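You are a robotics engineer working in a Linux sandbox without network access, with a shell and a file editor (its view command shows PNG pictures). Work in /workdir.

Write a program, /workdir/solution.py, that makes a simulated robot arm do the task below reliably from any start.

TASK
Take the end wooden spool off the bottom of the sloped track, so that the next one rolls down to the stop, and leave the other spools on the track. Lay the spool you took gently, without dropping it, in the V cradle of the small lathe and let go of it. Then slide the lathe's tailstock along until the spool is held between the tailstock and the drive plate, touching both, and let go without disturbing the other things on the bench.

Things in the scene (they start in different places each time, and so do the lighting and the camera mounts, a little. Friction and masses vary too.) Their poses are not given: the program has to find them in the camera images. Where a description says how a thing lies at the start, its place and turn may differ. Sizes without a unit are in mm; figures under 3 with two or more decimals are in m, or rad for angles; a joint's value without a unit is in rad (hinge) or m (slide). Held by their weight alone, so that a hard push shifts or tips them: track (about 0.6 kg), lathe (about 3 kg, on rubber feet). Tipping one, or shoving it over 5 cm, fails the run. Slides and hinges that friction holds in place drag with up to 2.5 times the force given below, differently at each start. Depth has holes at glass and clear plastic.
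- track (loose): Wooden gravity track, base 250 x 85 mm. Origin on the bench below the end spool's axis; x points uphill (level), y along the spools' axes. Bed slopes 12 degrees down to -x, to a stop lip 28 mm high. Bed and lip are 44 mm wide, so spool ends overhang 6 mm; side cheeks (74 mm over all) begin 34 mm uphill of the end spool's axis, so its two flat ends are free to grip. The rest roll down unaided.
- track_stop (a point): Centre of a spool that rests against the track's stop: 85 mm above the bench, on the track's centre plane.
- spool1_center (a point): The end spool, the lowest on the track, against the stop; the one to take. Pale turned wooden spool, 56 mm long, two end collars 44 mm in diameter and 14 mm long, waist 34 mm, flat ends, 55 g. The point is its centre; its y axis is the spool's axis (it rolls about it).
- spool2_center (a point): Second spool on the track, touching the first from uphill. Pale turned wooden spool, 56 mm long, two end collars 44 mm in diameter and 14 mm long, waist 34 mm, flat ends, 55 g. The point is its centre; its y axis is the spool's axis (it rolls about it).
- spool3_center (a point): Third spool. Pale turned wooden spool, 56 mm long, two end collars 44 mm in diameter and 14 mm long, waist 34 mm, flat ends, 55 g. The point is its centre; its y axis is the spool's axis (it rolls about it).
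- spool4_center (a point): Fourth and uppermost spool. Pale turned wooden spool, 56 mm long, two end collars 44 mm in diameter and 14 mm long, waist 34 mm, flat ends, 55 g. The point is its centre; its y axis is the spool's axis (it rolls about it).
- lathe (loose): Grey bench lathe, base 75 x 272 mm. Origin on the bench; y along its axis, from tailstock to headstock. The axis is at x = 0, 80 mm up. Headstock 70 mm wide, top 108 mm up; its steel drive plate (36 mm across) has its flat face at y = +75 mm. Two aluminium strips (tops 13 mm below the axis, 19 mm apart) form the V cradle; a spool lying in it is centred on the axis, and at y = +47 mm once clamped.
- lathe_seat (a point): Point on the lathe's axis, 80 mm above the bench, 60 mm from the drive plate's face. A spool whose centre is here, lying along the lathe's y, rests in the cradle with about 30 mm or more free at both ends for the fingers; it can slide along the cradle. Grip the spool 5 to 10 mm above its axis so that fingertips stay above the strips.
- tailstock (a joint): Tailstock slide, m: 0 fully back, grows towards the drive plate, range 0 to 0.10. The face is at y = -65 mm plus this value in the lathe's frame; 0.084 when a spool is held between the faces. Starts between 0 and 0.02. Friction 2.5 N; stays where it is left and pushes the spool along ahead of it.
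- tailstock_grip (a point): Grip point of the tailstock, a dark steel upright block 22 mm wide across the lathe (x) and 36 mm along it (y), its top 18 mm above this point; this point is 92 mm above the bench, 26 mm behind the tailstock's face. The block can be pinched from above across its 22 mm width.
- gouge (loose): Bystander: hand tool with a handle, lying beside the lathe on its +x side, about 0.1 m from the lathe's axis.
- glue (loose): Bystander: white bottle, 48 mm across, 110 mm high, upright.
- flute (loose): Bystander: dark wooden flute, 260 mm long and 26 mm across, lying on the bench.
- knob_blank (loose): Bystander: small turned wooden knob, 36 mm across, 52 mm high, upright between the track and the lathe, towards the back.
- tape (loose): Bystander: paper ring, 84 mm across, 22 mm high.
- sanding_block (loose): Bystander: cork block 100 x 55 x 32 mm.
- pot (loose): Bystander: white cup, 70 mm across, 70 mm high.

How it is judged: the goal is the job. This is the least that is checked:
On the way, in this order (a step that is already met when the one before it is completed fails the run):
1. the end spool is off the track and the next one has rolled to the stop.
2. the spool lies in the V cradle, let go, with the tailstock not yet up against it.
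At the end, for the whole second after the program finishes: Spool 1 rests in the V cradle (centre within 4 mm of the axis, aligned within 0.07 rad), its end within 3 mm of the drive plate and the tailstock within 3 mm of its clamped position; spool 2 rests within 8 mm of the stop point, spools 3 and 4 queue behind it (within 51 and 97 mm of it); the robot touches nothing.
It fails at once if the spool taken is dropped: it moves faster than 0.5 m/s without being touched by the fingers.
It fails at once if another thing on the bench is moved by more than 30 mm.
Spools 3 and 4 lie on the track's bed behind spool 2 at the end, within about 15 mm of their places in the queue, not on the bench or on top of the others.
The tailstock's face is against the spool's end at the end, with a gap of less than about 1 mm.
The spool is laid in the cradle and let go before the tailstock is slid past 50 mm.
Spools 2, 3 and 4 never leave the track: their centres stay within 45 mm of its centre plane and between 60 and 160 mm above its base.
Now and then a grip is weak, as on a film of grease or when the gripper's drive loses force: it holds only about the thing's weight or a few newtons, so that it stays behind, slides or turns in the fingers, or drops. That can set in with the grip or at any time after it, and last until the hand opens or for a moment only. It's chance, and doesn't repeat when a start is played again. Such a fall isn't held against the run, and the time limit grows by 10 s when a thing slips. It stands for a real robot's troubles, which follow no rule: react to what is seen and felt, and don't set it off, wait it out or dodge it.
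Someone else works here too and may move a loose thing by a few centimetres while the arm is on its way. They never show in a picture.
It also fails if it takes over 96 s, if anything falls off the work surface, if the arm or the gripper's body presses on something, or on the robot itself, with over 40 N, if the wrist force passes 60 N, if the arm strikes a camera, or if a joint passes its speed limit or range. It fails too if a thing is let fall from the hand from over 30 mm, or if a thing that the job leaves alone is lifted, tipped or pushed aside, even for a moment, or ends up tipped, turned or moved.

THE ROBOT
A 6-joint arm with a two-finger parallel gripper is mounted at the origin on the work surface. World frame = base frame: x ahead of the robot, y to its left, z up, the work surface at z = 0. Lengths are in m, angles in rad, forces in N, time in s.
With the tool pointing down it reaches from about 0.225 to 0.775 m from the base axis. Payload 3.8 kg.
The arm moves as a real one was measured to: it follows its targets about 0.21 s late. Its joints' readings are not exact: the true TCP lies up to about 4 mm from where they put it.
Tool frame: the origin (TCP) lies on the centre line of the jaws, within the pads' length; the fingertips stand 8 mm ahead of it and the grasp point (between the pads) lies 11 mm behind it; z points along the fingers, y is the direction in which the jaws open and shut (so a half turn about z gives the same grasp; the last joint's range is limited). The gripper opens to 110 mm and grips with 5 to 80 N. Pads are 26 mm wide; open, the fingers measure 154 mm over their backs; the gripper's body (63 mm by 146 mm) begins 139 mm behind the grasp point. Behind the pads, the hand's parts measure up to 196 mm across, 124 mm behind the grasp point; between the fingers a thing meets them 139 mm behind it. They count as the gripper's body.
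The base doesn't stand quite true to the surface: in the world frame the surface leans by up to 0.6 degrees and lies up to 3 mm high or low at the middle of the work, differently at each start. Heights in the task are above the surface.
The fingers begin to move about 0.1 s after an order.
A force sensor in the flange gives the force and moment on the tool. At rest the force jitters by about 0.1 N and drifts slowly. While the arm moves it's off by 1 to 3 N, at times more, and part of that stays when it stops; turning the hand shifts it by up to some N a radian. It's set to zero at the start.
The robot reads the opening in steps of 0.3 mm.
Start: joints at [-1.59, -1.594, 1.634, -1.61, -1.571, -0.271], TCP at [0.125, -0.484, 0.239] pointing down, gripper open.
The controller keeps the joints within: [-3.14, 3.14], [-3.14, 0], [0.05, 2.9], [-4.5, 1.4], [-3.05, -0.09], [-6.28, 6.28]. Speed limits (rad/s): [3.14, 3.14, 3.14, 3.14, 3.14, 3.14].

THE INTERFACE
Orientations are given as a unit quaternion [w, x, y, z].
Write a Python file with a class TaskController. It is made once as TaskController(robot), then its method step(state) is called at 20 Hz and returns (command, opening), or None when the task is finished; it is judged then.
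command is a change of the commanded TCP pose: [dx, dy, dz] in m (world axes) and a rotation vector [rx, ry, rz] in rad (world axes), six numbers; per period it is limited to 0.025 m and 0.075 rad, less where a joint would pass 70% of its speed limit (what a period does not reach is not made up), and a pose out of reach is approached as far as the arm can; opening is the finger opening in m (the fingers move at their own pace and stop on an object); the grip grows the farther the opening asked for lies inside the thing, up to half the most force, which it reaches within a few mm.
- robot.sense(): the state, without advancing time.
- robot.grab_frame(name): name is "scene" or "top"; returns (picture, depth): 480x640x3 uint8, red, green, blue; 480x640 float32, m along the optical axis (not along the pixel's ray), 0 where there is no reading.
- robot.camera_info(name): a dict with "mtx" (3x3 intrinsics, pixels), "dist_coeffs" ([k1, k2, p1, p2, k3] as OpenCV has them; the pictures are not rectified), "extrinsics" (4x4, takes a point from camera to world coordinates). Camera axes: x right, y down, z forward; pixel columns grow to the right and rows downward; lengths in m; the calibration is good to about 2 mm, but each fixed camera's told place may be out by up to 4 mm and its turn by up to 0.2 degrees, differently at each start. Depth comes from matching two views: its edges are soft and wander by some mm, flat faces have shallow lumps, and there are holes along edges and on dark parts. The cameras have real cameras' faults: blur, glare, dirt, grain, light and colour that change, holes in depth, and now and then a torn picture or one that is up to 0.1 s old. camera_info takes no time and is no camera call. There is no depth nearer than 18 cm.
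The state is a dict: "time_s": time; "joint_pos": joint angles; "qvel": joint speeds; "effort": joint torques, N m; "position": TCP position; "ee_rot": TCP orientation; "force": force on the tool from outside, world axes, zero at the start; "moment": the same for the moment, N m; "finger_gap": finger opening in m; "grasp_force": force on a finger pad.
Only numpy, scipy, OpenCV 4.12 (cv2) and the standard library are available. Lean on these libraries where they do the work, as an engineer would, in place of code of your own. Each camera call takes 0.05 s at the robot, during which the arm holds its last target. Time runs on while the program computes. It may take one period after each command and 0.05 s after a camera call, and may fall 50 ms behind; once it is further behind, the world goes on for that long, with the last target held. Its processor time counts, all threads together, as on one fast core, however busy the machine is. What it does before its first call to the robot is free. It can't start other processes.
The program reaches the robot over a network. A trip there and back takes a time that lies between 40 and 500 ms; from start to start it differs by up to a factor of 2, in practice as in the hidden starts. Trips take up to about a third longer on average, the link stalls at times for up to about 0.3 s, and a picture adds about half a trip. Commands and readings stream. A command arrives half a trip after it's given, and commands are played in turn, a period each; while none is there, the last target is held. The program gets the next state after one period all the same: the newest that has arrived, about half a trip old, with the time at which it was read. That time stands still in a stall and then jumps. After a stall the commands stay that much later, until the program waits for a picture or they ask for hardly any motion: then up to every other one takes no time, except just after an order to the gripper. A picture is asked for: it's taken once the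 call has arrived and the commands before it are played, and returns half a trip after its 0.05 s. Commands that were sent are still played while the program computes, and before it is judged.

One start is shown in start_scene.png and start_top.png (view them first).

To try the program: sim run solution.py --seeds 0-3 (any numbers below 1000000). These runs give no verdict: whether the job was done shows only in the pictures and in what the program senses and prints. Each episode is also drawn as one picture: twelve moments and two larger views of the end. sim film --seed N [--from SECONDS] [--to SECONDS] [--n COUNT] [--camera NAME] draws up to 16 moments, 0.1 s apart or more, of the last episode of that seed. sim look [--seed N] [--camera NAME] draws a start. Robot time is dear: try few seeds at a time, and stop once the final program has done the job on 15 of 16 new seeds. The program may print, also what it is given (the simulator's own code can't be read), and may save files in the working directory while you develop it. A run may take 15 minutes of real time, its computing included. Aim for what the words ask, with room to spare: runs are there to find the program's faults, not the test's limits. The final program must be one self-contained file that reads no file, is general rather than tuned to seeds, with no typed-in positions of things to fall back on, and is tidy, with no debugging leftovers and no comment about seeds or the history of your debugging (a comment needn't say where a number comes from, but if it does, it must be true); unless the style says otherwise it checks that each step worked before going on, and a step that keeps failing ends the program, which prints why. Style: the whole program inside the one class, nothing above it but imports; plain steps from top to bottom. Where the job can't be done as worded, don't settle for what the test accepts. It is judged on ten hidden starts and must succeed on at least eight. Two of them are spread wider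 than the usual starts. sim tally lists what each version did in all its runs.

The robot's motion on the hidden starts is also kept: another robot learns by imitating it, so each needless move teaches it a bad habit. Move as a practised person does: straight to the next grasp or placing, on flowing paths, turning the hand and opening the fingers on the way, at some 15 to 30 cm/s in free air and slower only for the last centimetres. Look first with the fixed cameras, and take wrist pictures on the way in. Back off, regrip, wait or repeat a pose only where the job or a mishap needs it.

View /workdir/start_scene.png

View /workdir/start_top.png

```bash
cd /workdir; ls -la; sim --help; sim run --help; sim look --help; sim film --help; python3 -V; nproc; python3 -c "import matplotlib"
```

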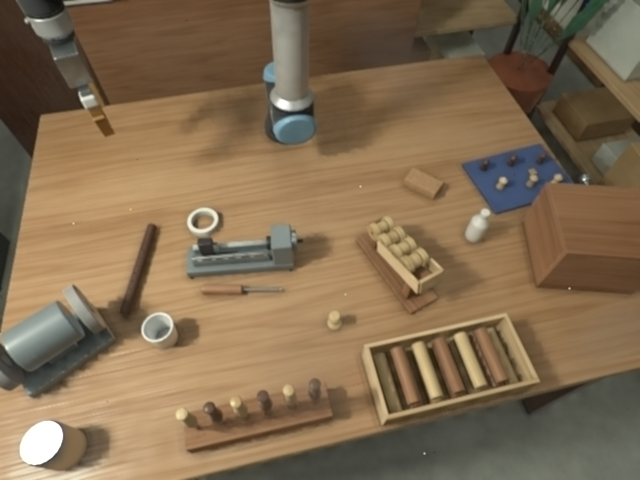

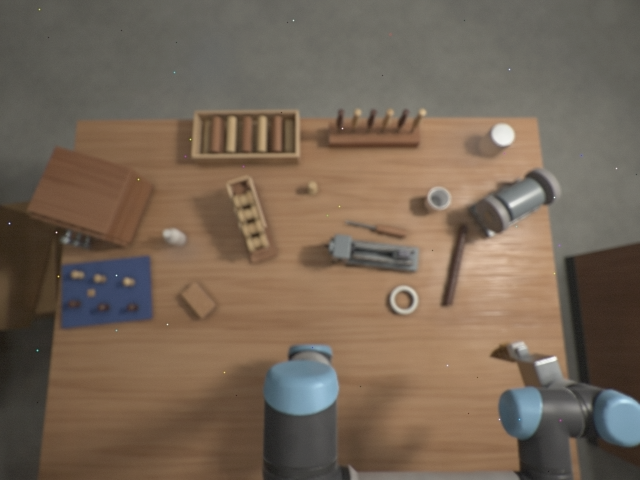

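```text
total 664
drwxr-xr-x  3 agent agent   4096 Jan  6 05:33 .
drwxr-xr-x 23 root  root    4096 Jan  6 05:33 ..
drwxr-xr-x  2 agent agent   4096 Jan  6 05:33 pics
-rw-r--r--  1 agent agent 329485 Jan  1  1970 start_scene.png
-rw-r--r--  1 agent agent 332470 Jan  1  1970 start_top.png
usage: sim [-h] {run,look,film,tally} ...

positional arguments:
  {run,look,film,tally}

options:
  -h, --help            show this help message and exit
usage: sim run [-h] [--seeds SEEDS] [--film] program

positional arguments:
  program

options:
  -h, --help     show this help message and exit
  --seeds SEEDS
  --film
usage: sim look [-h] [--seed SEED] [--camera CAMERA]

options:
  -h, --help       show this help message and exit
  --seed SEED
  --camera CAMERA
usage: sim film [-h] [--seed SEED] [--from START] [--to STOP] [--n N]
                [--camera CAMERA]

options:
  -h, --help       show this help message and exit
  --seed SEED
  --from START
  --to STOP
  --n N
  --camera CAMERA
Python 3.13.15
4
Traceback (most recent call last):
  File "<string>", line 1, in <module>
    import matplotlib
ModuleNotFoundError: No module named 'matplotlib'
```

```bash
cd /workdir; mkdir -p data; cat > grab.py <<'E'
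import numpy as np, pickle, time, os
class TaskController:
    def __init__(s, robot):
        s.r=robot
    def step(s, st):
        d={'info':{n:s.r.camera_info(n) for n in('scene','top')},'st':st,'fr':[]}
        print(st)
        for i in range(4):
            for n in ('scene','top'):
                d['fr'].append((n,)+tuple(s.r.grab_frame(n)))
                print(n,s.r.sense()['time_s'])
        k=len(os.listdir('data'))
        pickle.dump(d,open('data/g%d.pkl'%k,'wb'))
        print(k,d['info'])
        return None
E
time sim run grab.py --seeds 0-1; ls data pics
```

```text
seed 0: ran (4.28 s)
  peaks (forces smoothed over 0.04 s; joint_speed as a share of its limit): {'wrist_N': 0.04, 'joint_speed': 0.0}
  printed:
    {'time_s': 0.0, 'joint_pos': array([-1.590312, -1.594308,  1.633812, -1.610292, -1.5708  , -0.27132 ]), 'qvel': array([ 0.00107144, -0.00047373, -0.0020547 , -0.00075569, -0.00158322,
           -0.00023982]), 'effort': array([-7.49173708e-02, -2.33222933e+01, -2.45664547e+01, -2.81822556e+00,
           -1.08288800e-02,  2.77924585e-03]), 'position': array([ 0.12457316, -0.48422304,  0.23910016]), 'ee_rot': array([-3.95944897e-06,  6.12718618e-01,  7.90301142e-01,  2.24271066e-06]), 'force': array([0., 0., 0.]), 'moment': array([-2.91652334e-05, -4.10364152e-04,  2.48233543e-04]), 'grasp_force': 0.0, 'finger_gap': 0.110432}
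    scene 0.25
    top 0.6417
    scene 1.0
    top 1.3667
    scene 1.7083
    top 2.1083
    scene 2.5
    top 2.875
    1 {'scene': {'mtx': array([[439.77333333,   0.        , 319.5       ],
           [  0.        , 439.77333333, 239.5       ],
           [  0.        ,   0.        ,   1.        ]]), 'dist_coeffs': array([-0.05,  0.06,  0.  ,  0.  ,  0.  ]), 'extrinsics': array([[ 0.18272547,  0.82458379, -0.5354185 ,  1.08022095],
           [ 0.98312218, -0.14822447,  0.10723941, -0.13323923],
           [ 0.00906575, -0.54597718, -0.837751  ,  0.99815434],
           [ 0.        ,  0.        ,  0.        ,  1.        ]])}, 'top': {'mtx': array([[391.31,   0.  , 316.67],
           [  0.  , 390.74, 237.13],
           [  0.  ,   0.  ,   1.  ]]), 'dist_coeffs': array([-0.05383,  0.0624 ,  0.00013,  0.00065, -0.02057]), 'extrinsics': array([[-0.00588117, -0.9847301 ,  0.17398865,  0.31170475],
           [-0.99997615,  0.00642151,  0.00254286, -0.03508925],
           [-0.0036213 , -0.17396955, -0.98474437,  1.21853788],
           [ 0.        ,  0.        ,  0.        ,  1.        ]])}}
seed 1: ran (3.95 s)
  peaks (forces smoothed over 0.04 s; joint_speed as a share of its limit): {'wrist_N': 0.03, 'joint_speed': 0.0}
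  printed:
    {'time_s': 0.0, 'joint_pos': array([-1.5903  , -1.594296,  1.6338  , -1.610304, -1.5708  , -0.271296]), 'qvel': array([-0.00068922,  0.00016089, -0.00151118, -0.00015012,  0.00273652,
            0.00157839]), 'effort': array([ 2.19632306e-01, -2.35993653e+01, -2.45402770e+01, -2.80064353e+00,
            1.81483030e-02,  6.74153787e-03]), 'position': array([ 0.12457879, -0.48423064,  0.23910148]), 'ee_rot': array([-3.76324744e-07,  6.12723360e-01,  7.90297466e-01, -2.56994116e-06]), 'force': array([0., 0., 0.]), 'moment': array([0.00475635, 0.00317072, 0.00179225]), 'grasp_force': 0.0, 'finger_gap': 0.110432}
    scene 0.2417
    top 0.525
    scene 0.825
    top 1.1583
    scene 1.5333
    top 1.825
    scene 2.2
    top 2.5083
    0 {'scene': {'mtx': array([[439.77333333,   0.        , 319.5       ],
           [  0.        , 439.77333333, 239.5       ],
           [  0.        ,   0.        ,   1.        ]]), 'dist_coeffs': array([-0.05,  0.06,  0.  ,  0.  ,  0.  ]), 'extrinsics': array([[ 0.2298031 ,  0.79899691, -0.55569279,  1.09031722],
           [ 0.97323564, -0.18765589,  0.13265619, -0.15141152],
           [ 0.00171286, -0.57130483, -0.82073617,  0.95640893],
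           [ 0.        ,  0.        ,  0.        ,  1.        ]])}, 'top': {'mtx': array([[391.31,   0.  , 316.67],
           [  0.  , 390.74, 237.13],
           [  0.  ,   0.  ,   1.  ]]), 'dist_coeffs': array([-0.05383,  0.0624 ,  0.00013,  0.00065, -0.02057]), 'extrinsics': array([[-2.02802545e-02, -9.84679776e-01,  1.73189058e-01,
             3.05845020e-01],
           [-9.99793602e-01,  2.01832773e-02, -2.32118424e-03,
            -1.81280303e-02],
           [-1.20989960e-03, -1.73200386e-01, -9.84885863e-01,
             1.24074606e+00],
           [ 0.00000000e+00,  0.00000000e+00,  0.00000000e+00,
             1.00000000e+00]])}}
2 run
data:
g0.pkl
g1.pkl

pics:

real	0m17.847s
user	0m0.040s
sys	0m0.011s
```

```bash
cd /workdir; sed -i "s/k=len(os.listdir('data'))/k=int(abs(d['info']['top']['extrinsics'][0,3])*1e6)/; s/range(4)/range(2)/; s/print(st)/pass/; s/print(k,d\['info'\])/print(k)/; s/print(n,s.r.sense()\['time_s'\])/pass/" grab.py; sim run grab.py --seeds 2-11 | grep -v -e peaks -e printed; ls data pics
cat > v.py <<'E'
import pickle,cv2,numpy as np,glob
fs=sorted(glob.glob('data/g*.pkl'))
for j,n in enumerate(('scene','top')):
    ims=[pickle.load(open(f,'rb'))['fr'][j][1][:,:,::-1] for f in fs[:12]]
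    cv2.imwrite('all_%s.png'%n,np.vstack([np.hstack(ims[i:i+3]) for i in range(0,12,3)]))
E
python3 v.py
```

View /workdir/all_scene.png

View /workdir/all_top.png

```text
seed 2: ran (2.58 s)
    302899
seed 3: ran (2.46 s)
    307085
seed 4: ran (2.66 s)
    305019
seed 5: ran (2.86 s)
    306531
seed 6: ran (3.16 s)
    342843
seed 7: ran (2.5 s)
    289448
seed 8: ran (2.78 s)
    330190
seed 9: ran (2.53 s)
    312877
seed 10: ran (2.49 s)
    340641
seed 11: ran (3.01 s)
    298633
10 run
data:
g0.pkl
g1.pkl
g289448.pkl
g298633.pkl
g302899.pkl
g305019.pkl
g306531.pkl
g307085.pkl
g312877.pkl
g330190.pkl
g340641.pkl
g342843.pkl

pics:
```

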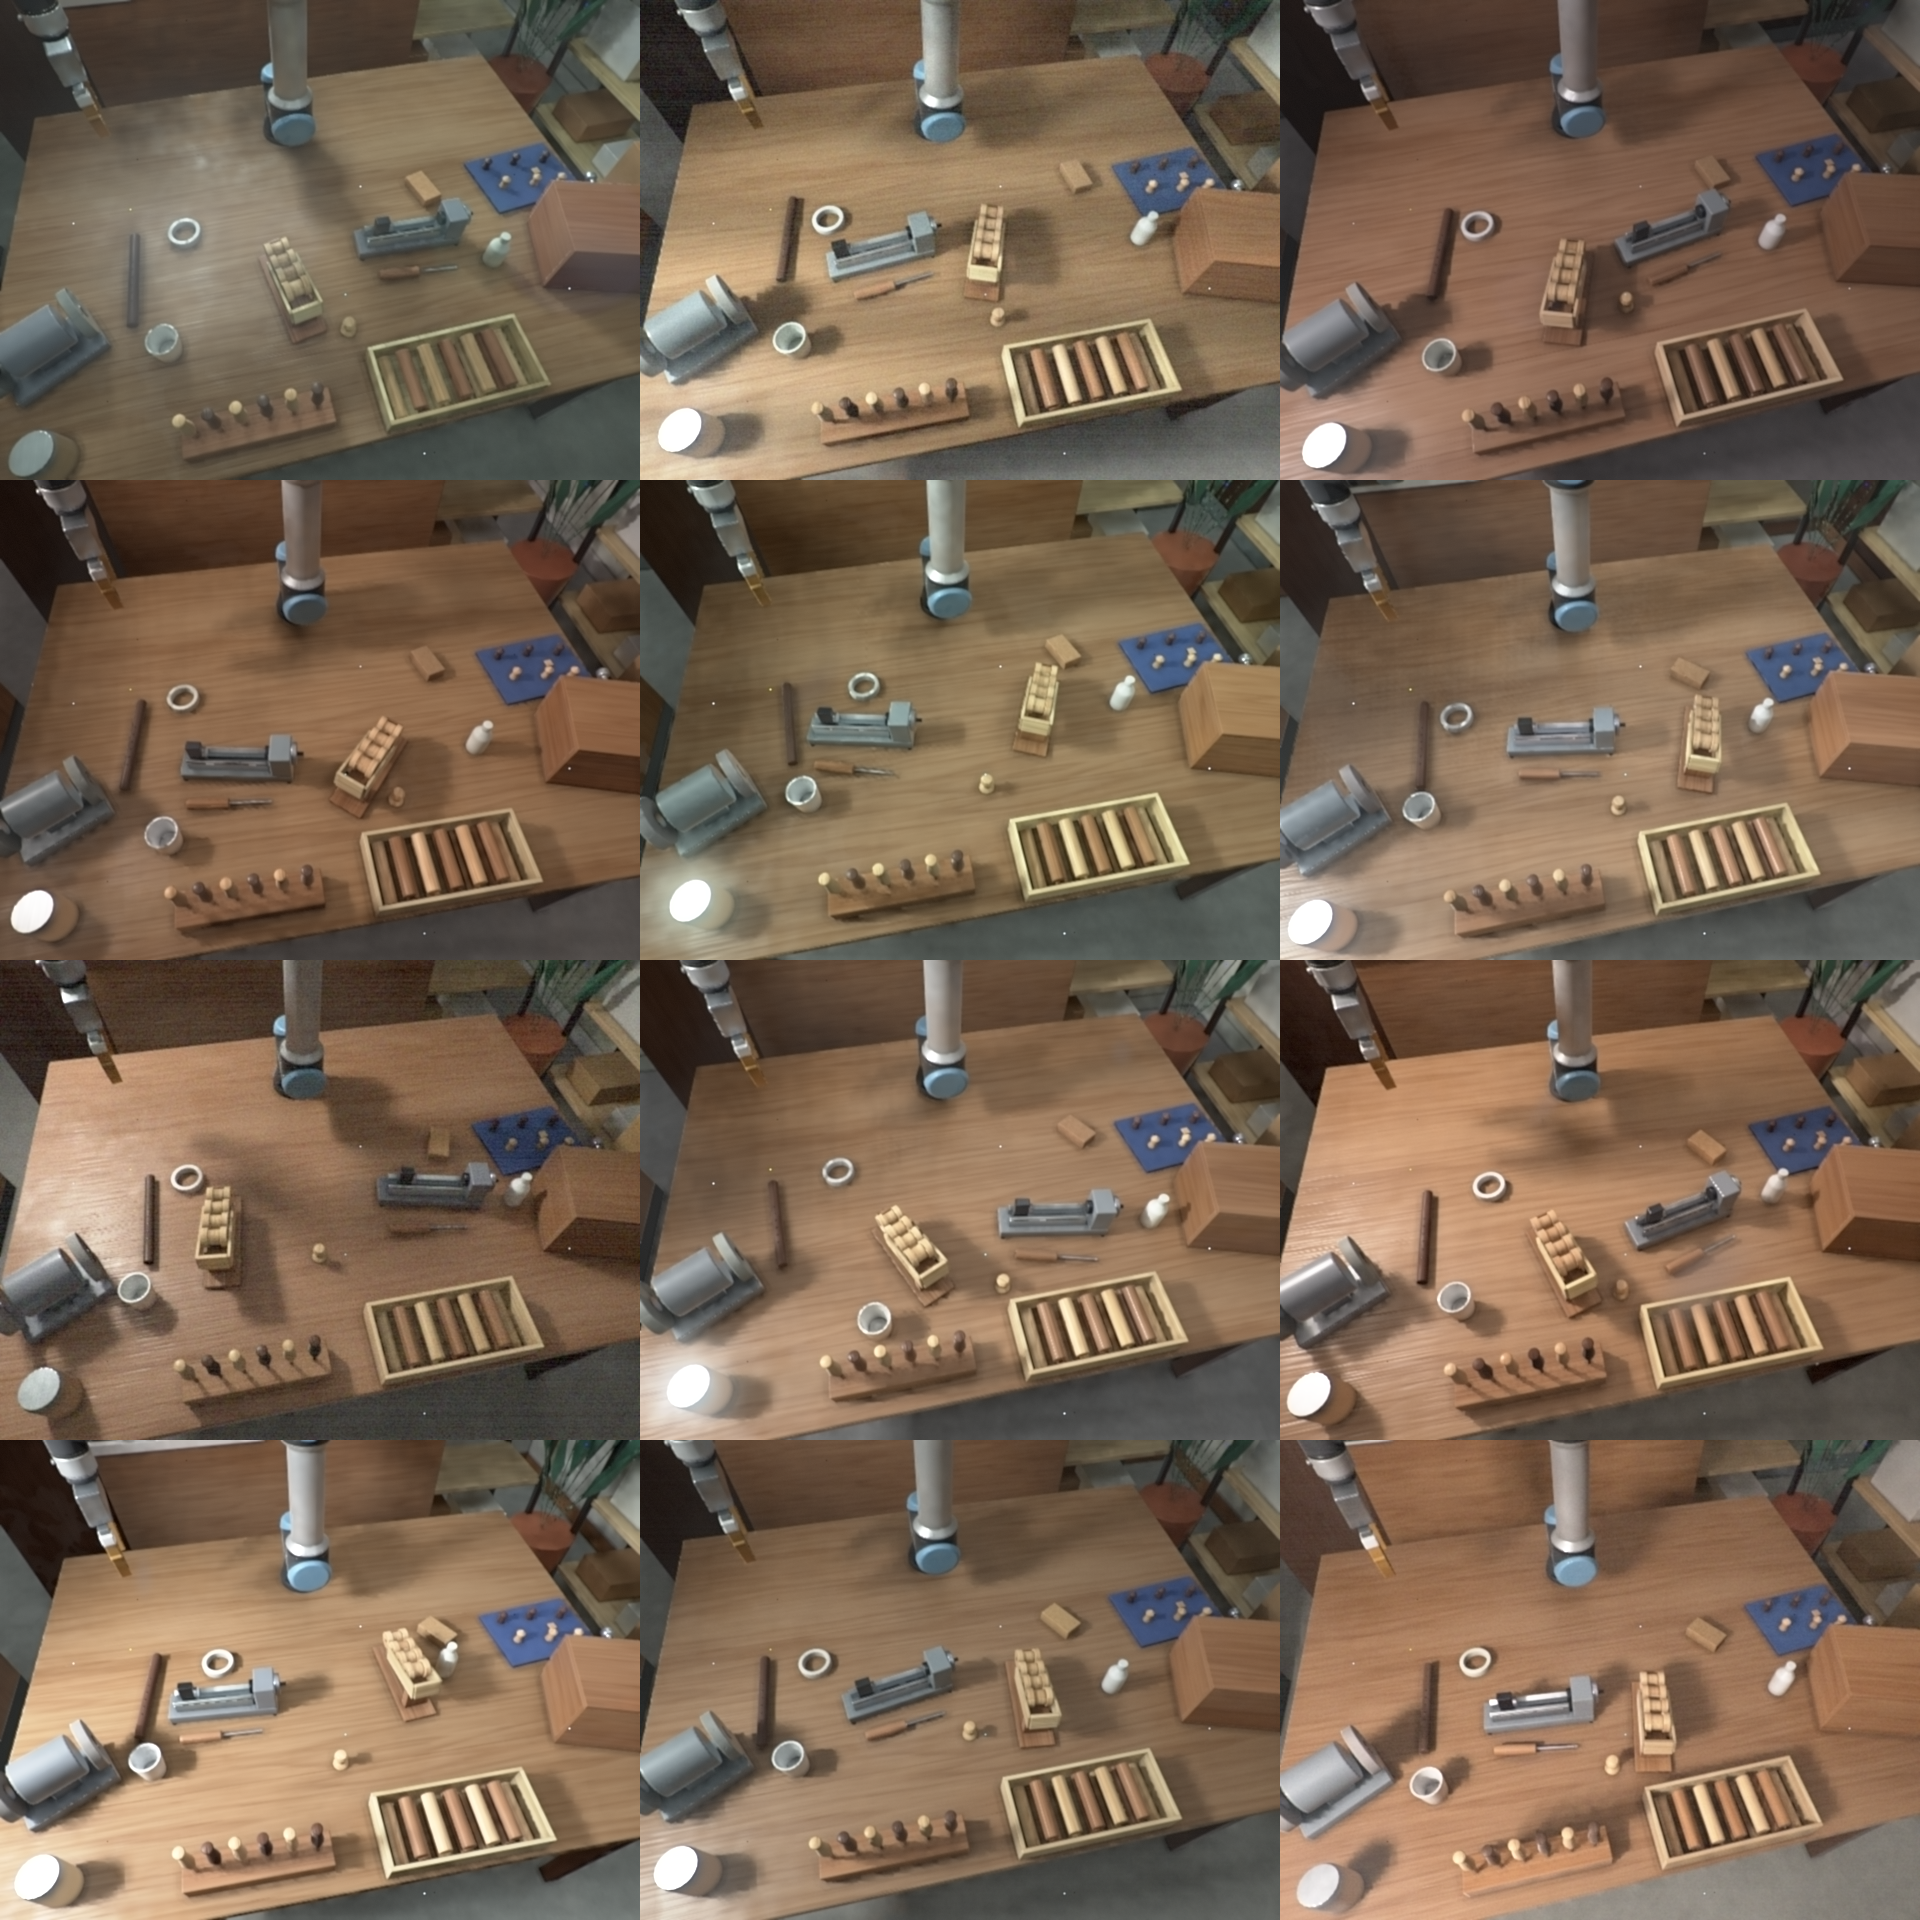

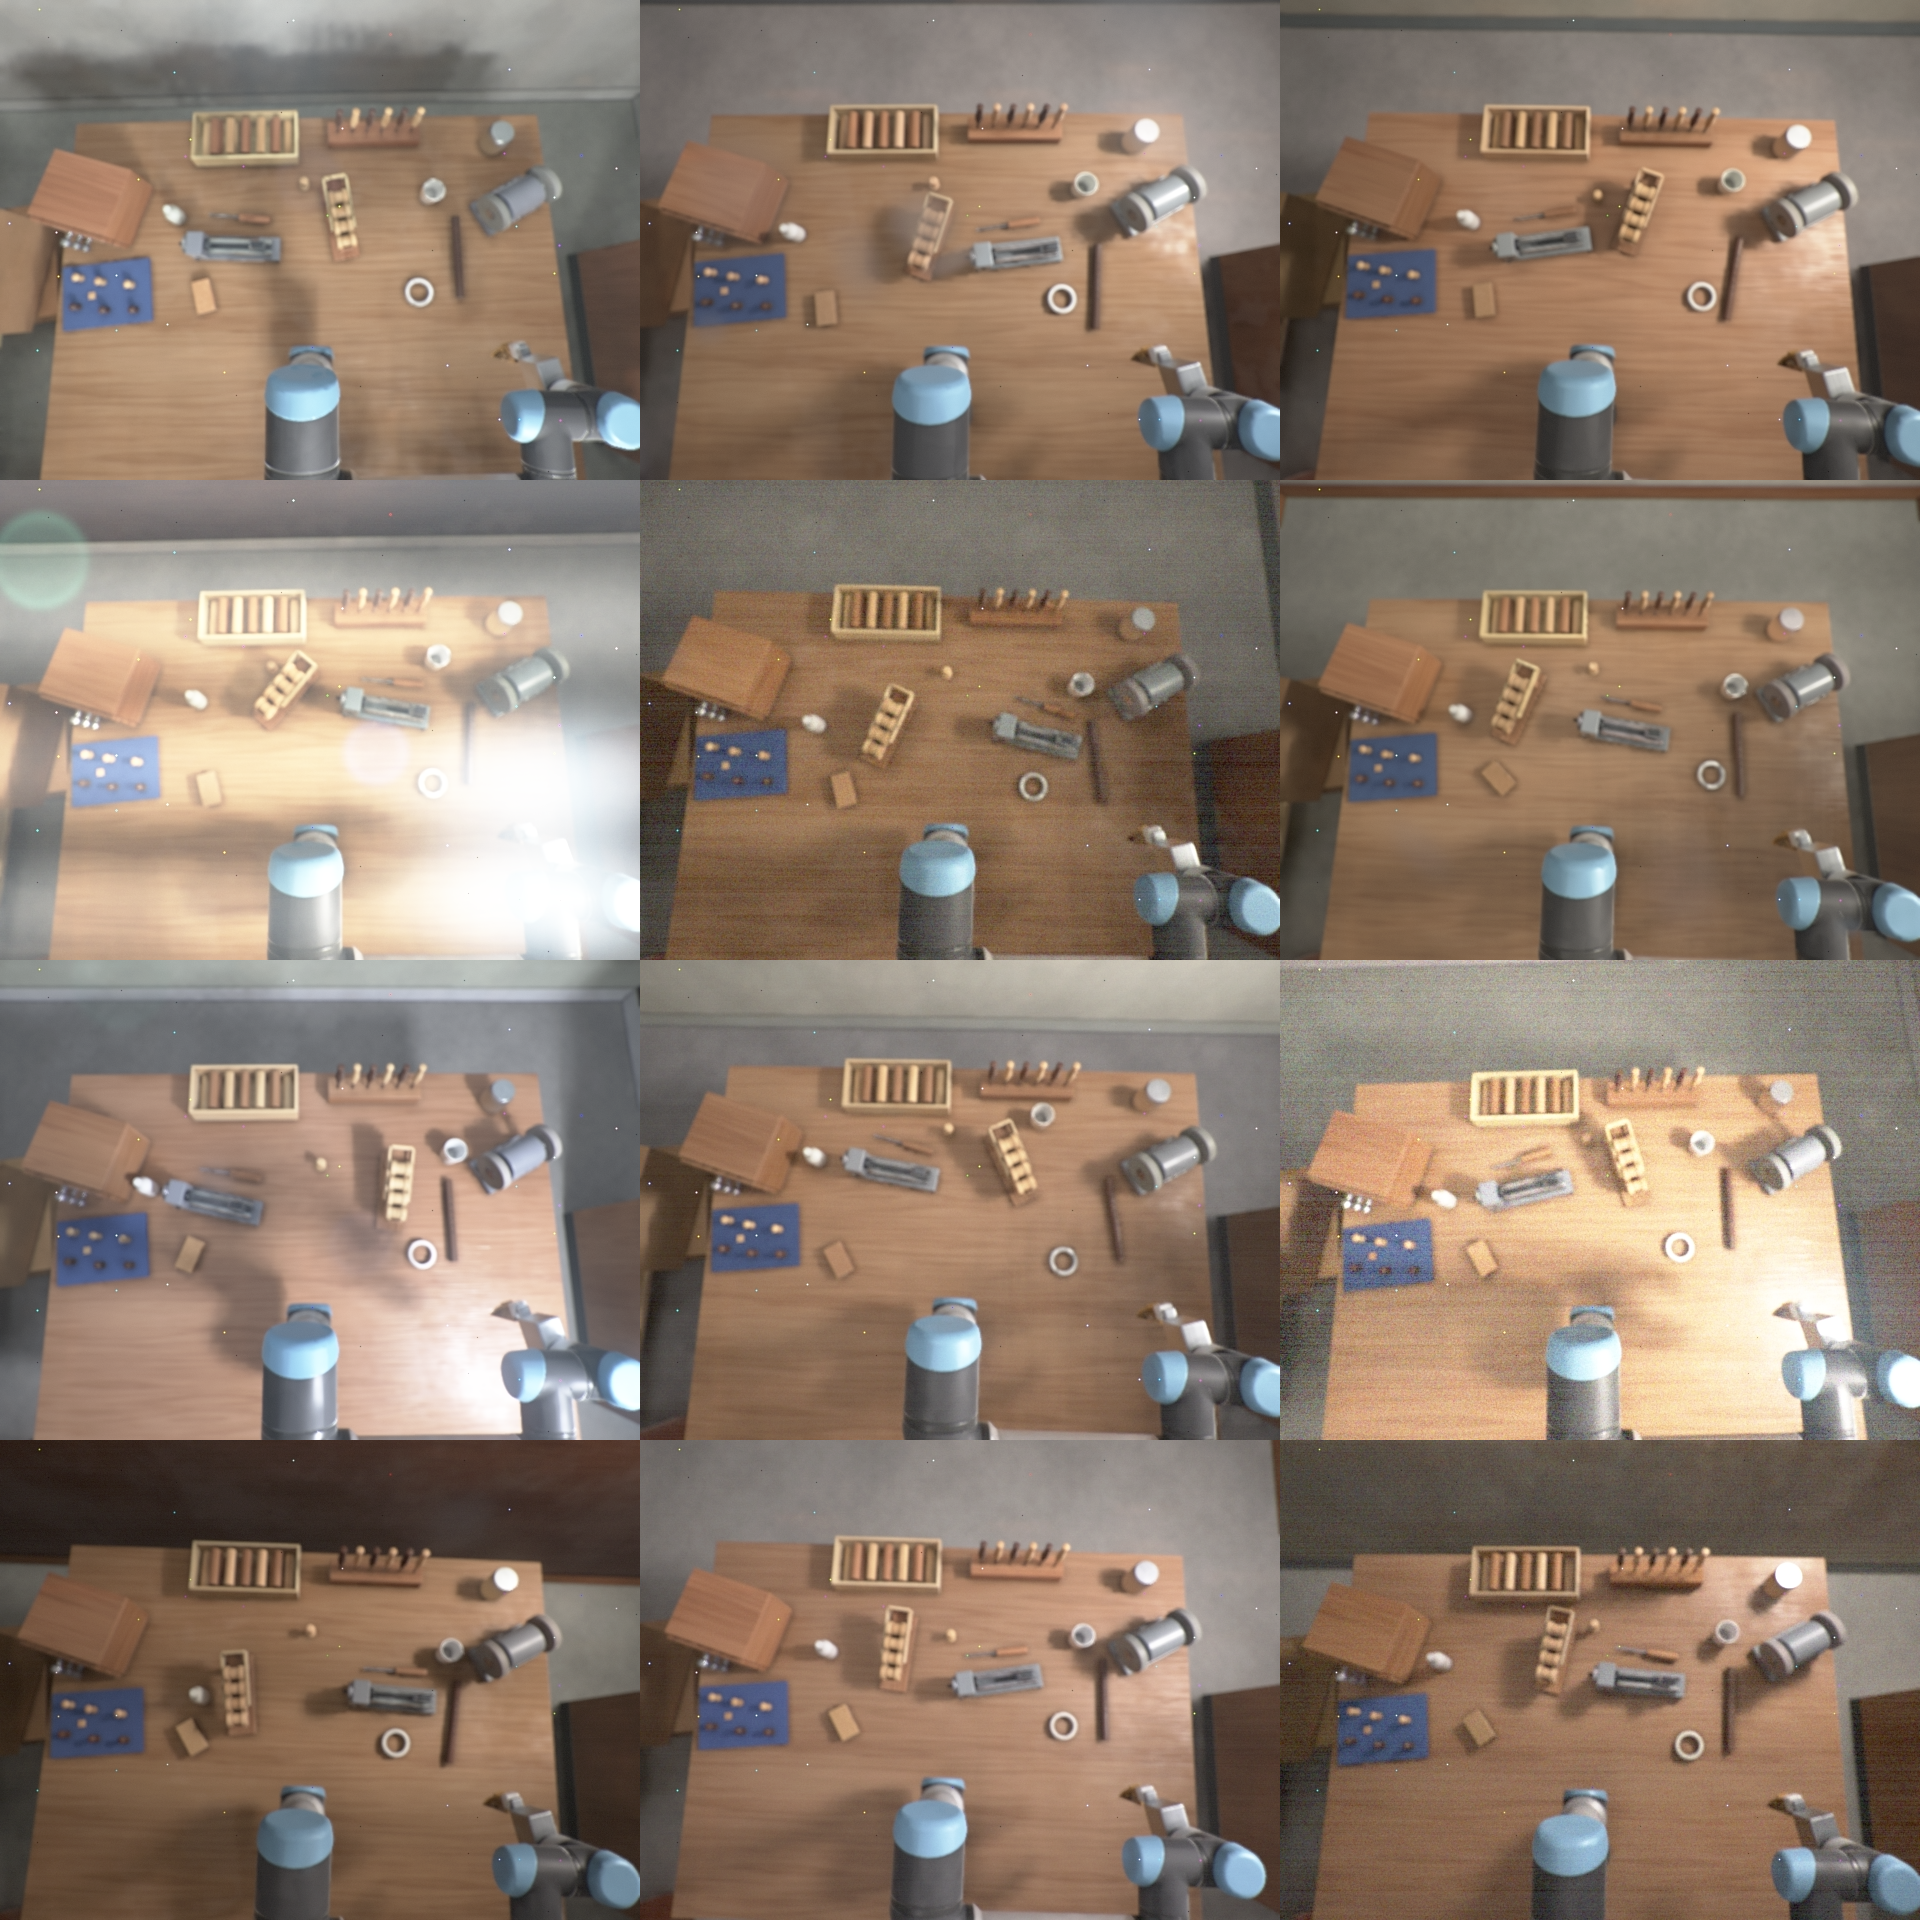

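```bash
cd /workdir; cat > u.py <<'E'
import pickle,cv2,numpy as np,glob
fs=sorted(glob.glob('data/g*.pkl'))
def load(i): return pickle.load(open(fs[i],'rb'))
def rays(info):
    u,v=np.meshgrid(np.arange(640.),np.arange(480.))
    p=cv2.undistortPoints(np.stack([u,v],-1).reshape(-1,1,2),info['mtx'],info['dist_coeffs']).reshape(480,640,2)
    return np.dstack([p,np.ones((480,640))])
def cloud(info,d):
    T=info['extrinsics']; return (rays(info)*d[...,None])@T[:3,:3].T+T[:3,3]
E
cat > v.py <<'E'
from u import *
rows=[]
for i in (1,10):
  d=load(i)
  for j,(x0,y0,x1,y1) in enumerate([(160,180,460,330),(200,160,500,310)]):
    n,im,dp=d['fr'][j]
    P=cloud(d['info'][n],dp)
    h=cv2.applyColorMap(np.clip((P[...,2]+.01)/.16*255,0,255).astype('u1'),cv2.COLORMAP_TURBO); h[dp==0]=0
    rows.append(cv2.resize(np.hstack([im[y0:y1,x0:x1,::-1],h[y0:y1,x0:x1]]),None,fx=3,fy=3,interpolation=cv2.INTER_CUBIC))
    m=(dp>0)&(abs(P[...,2])<.015)&(P[...,0]>.15)&(P[...,0]<.7)&(abs(P[...,1])<.5)
    A=np.c_[P[m][:,:2]-[.45,0],np.ones(m.sum())];c=np.linalg.lstsq(A,P[m][:,2],rcond=None)[0]
    d2=d['fr'][j+2][2]; mm=m&(d2>0)
    print(n,c,np.std(A@c-P[m][:,2]),np.std((d2-dp)[mm]))
cv2.imwrite('o.png',np.vstack(rows))
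E
python3 v.py
```

View /workdir/o.png

```text
scene [-0.00348726  0.0064753   0.00485785] 0.0033224171870367106 0.0043096603
top [-0.00038837  0.006013   -0.00051115] 0.004073738789822157 0.00424902
scene [-0.0030155   0.00598369  0.00517827] 0.00318902474944528 0.0041426606
top [-0.00528844  0.00547678  0.00041868] 0.003934578262970615 0.0043793437
```

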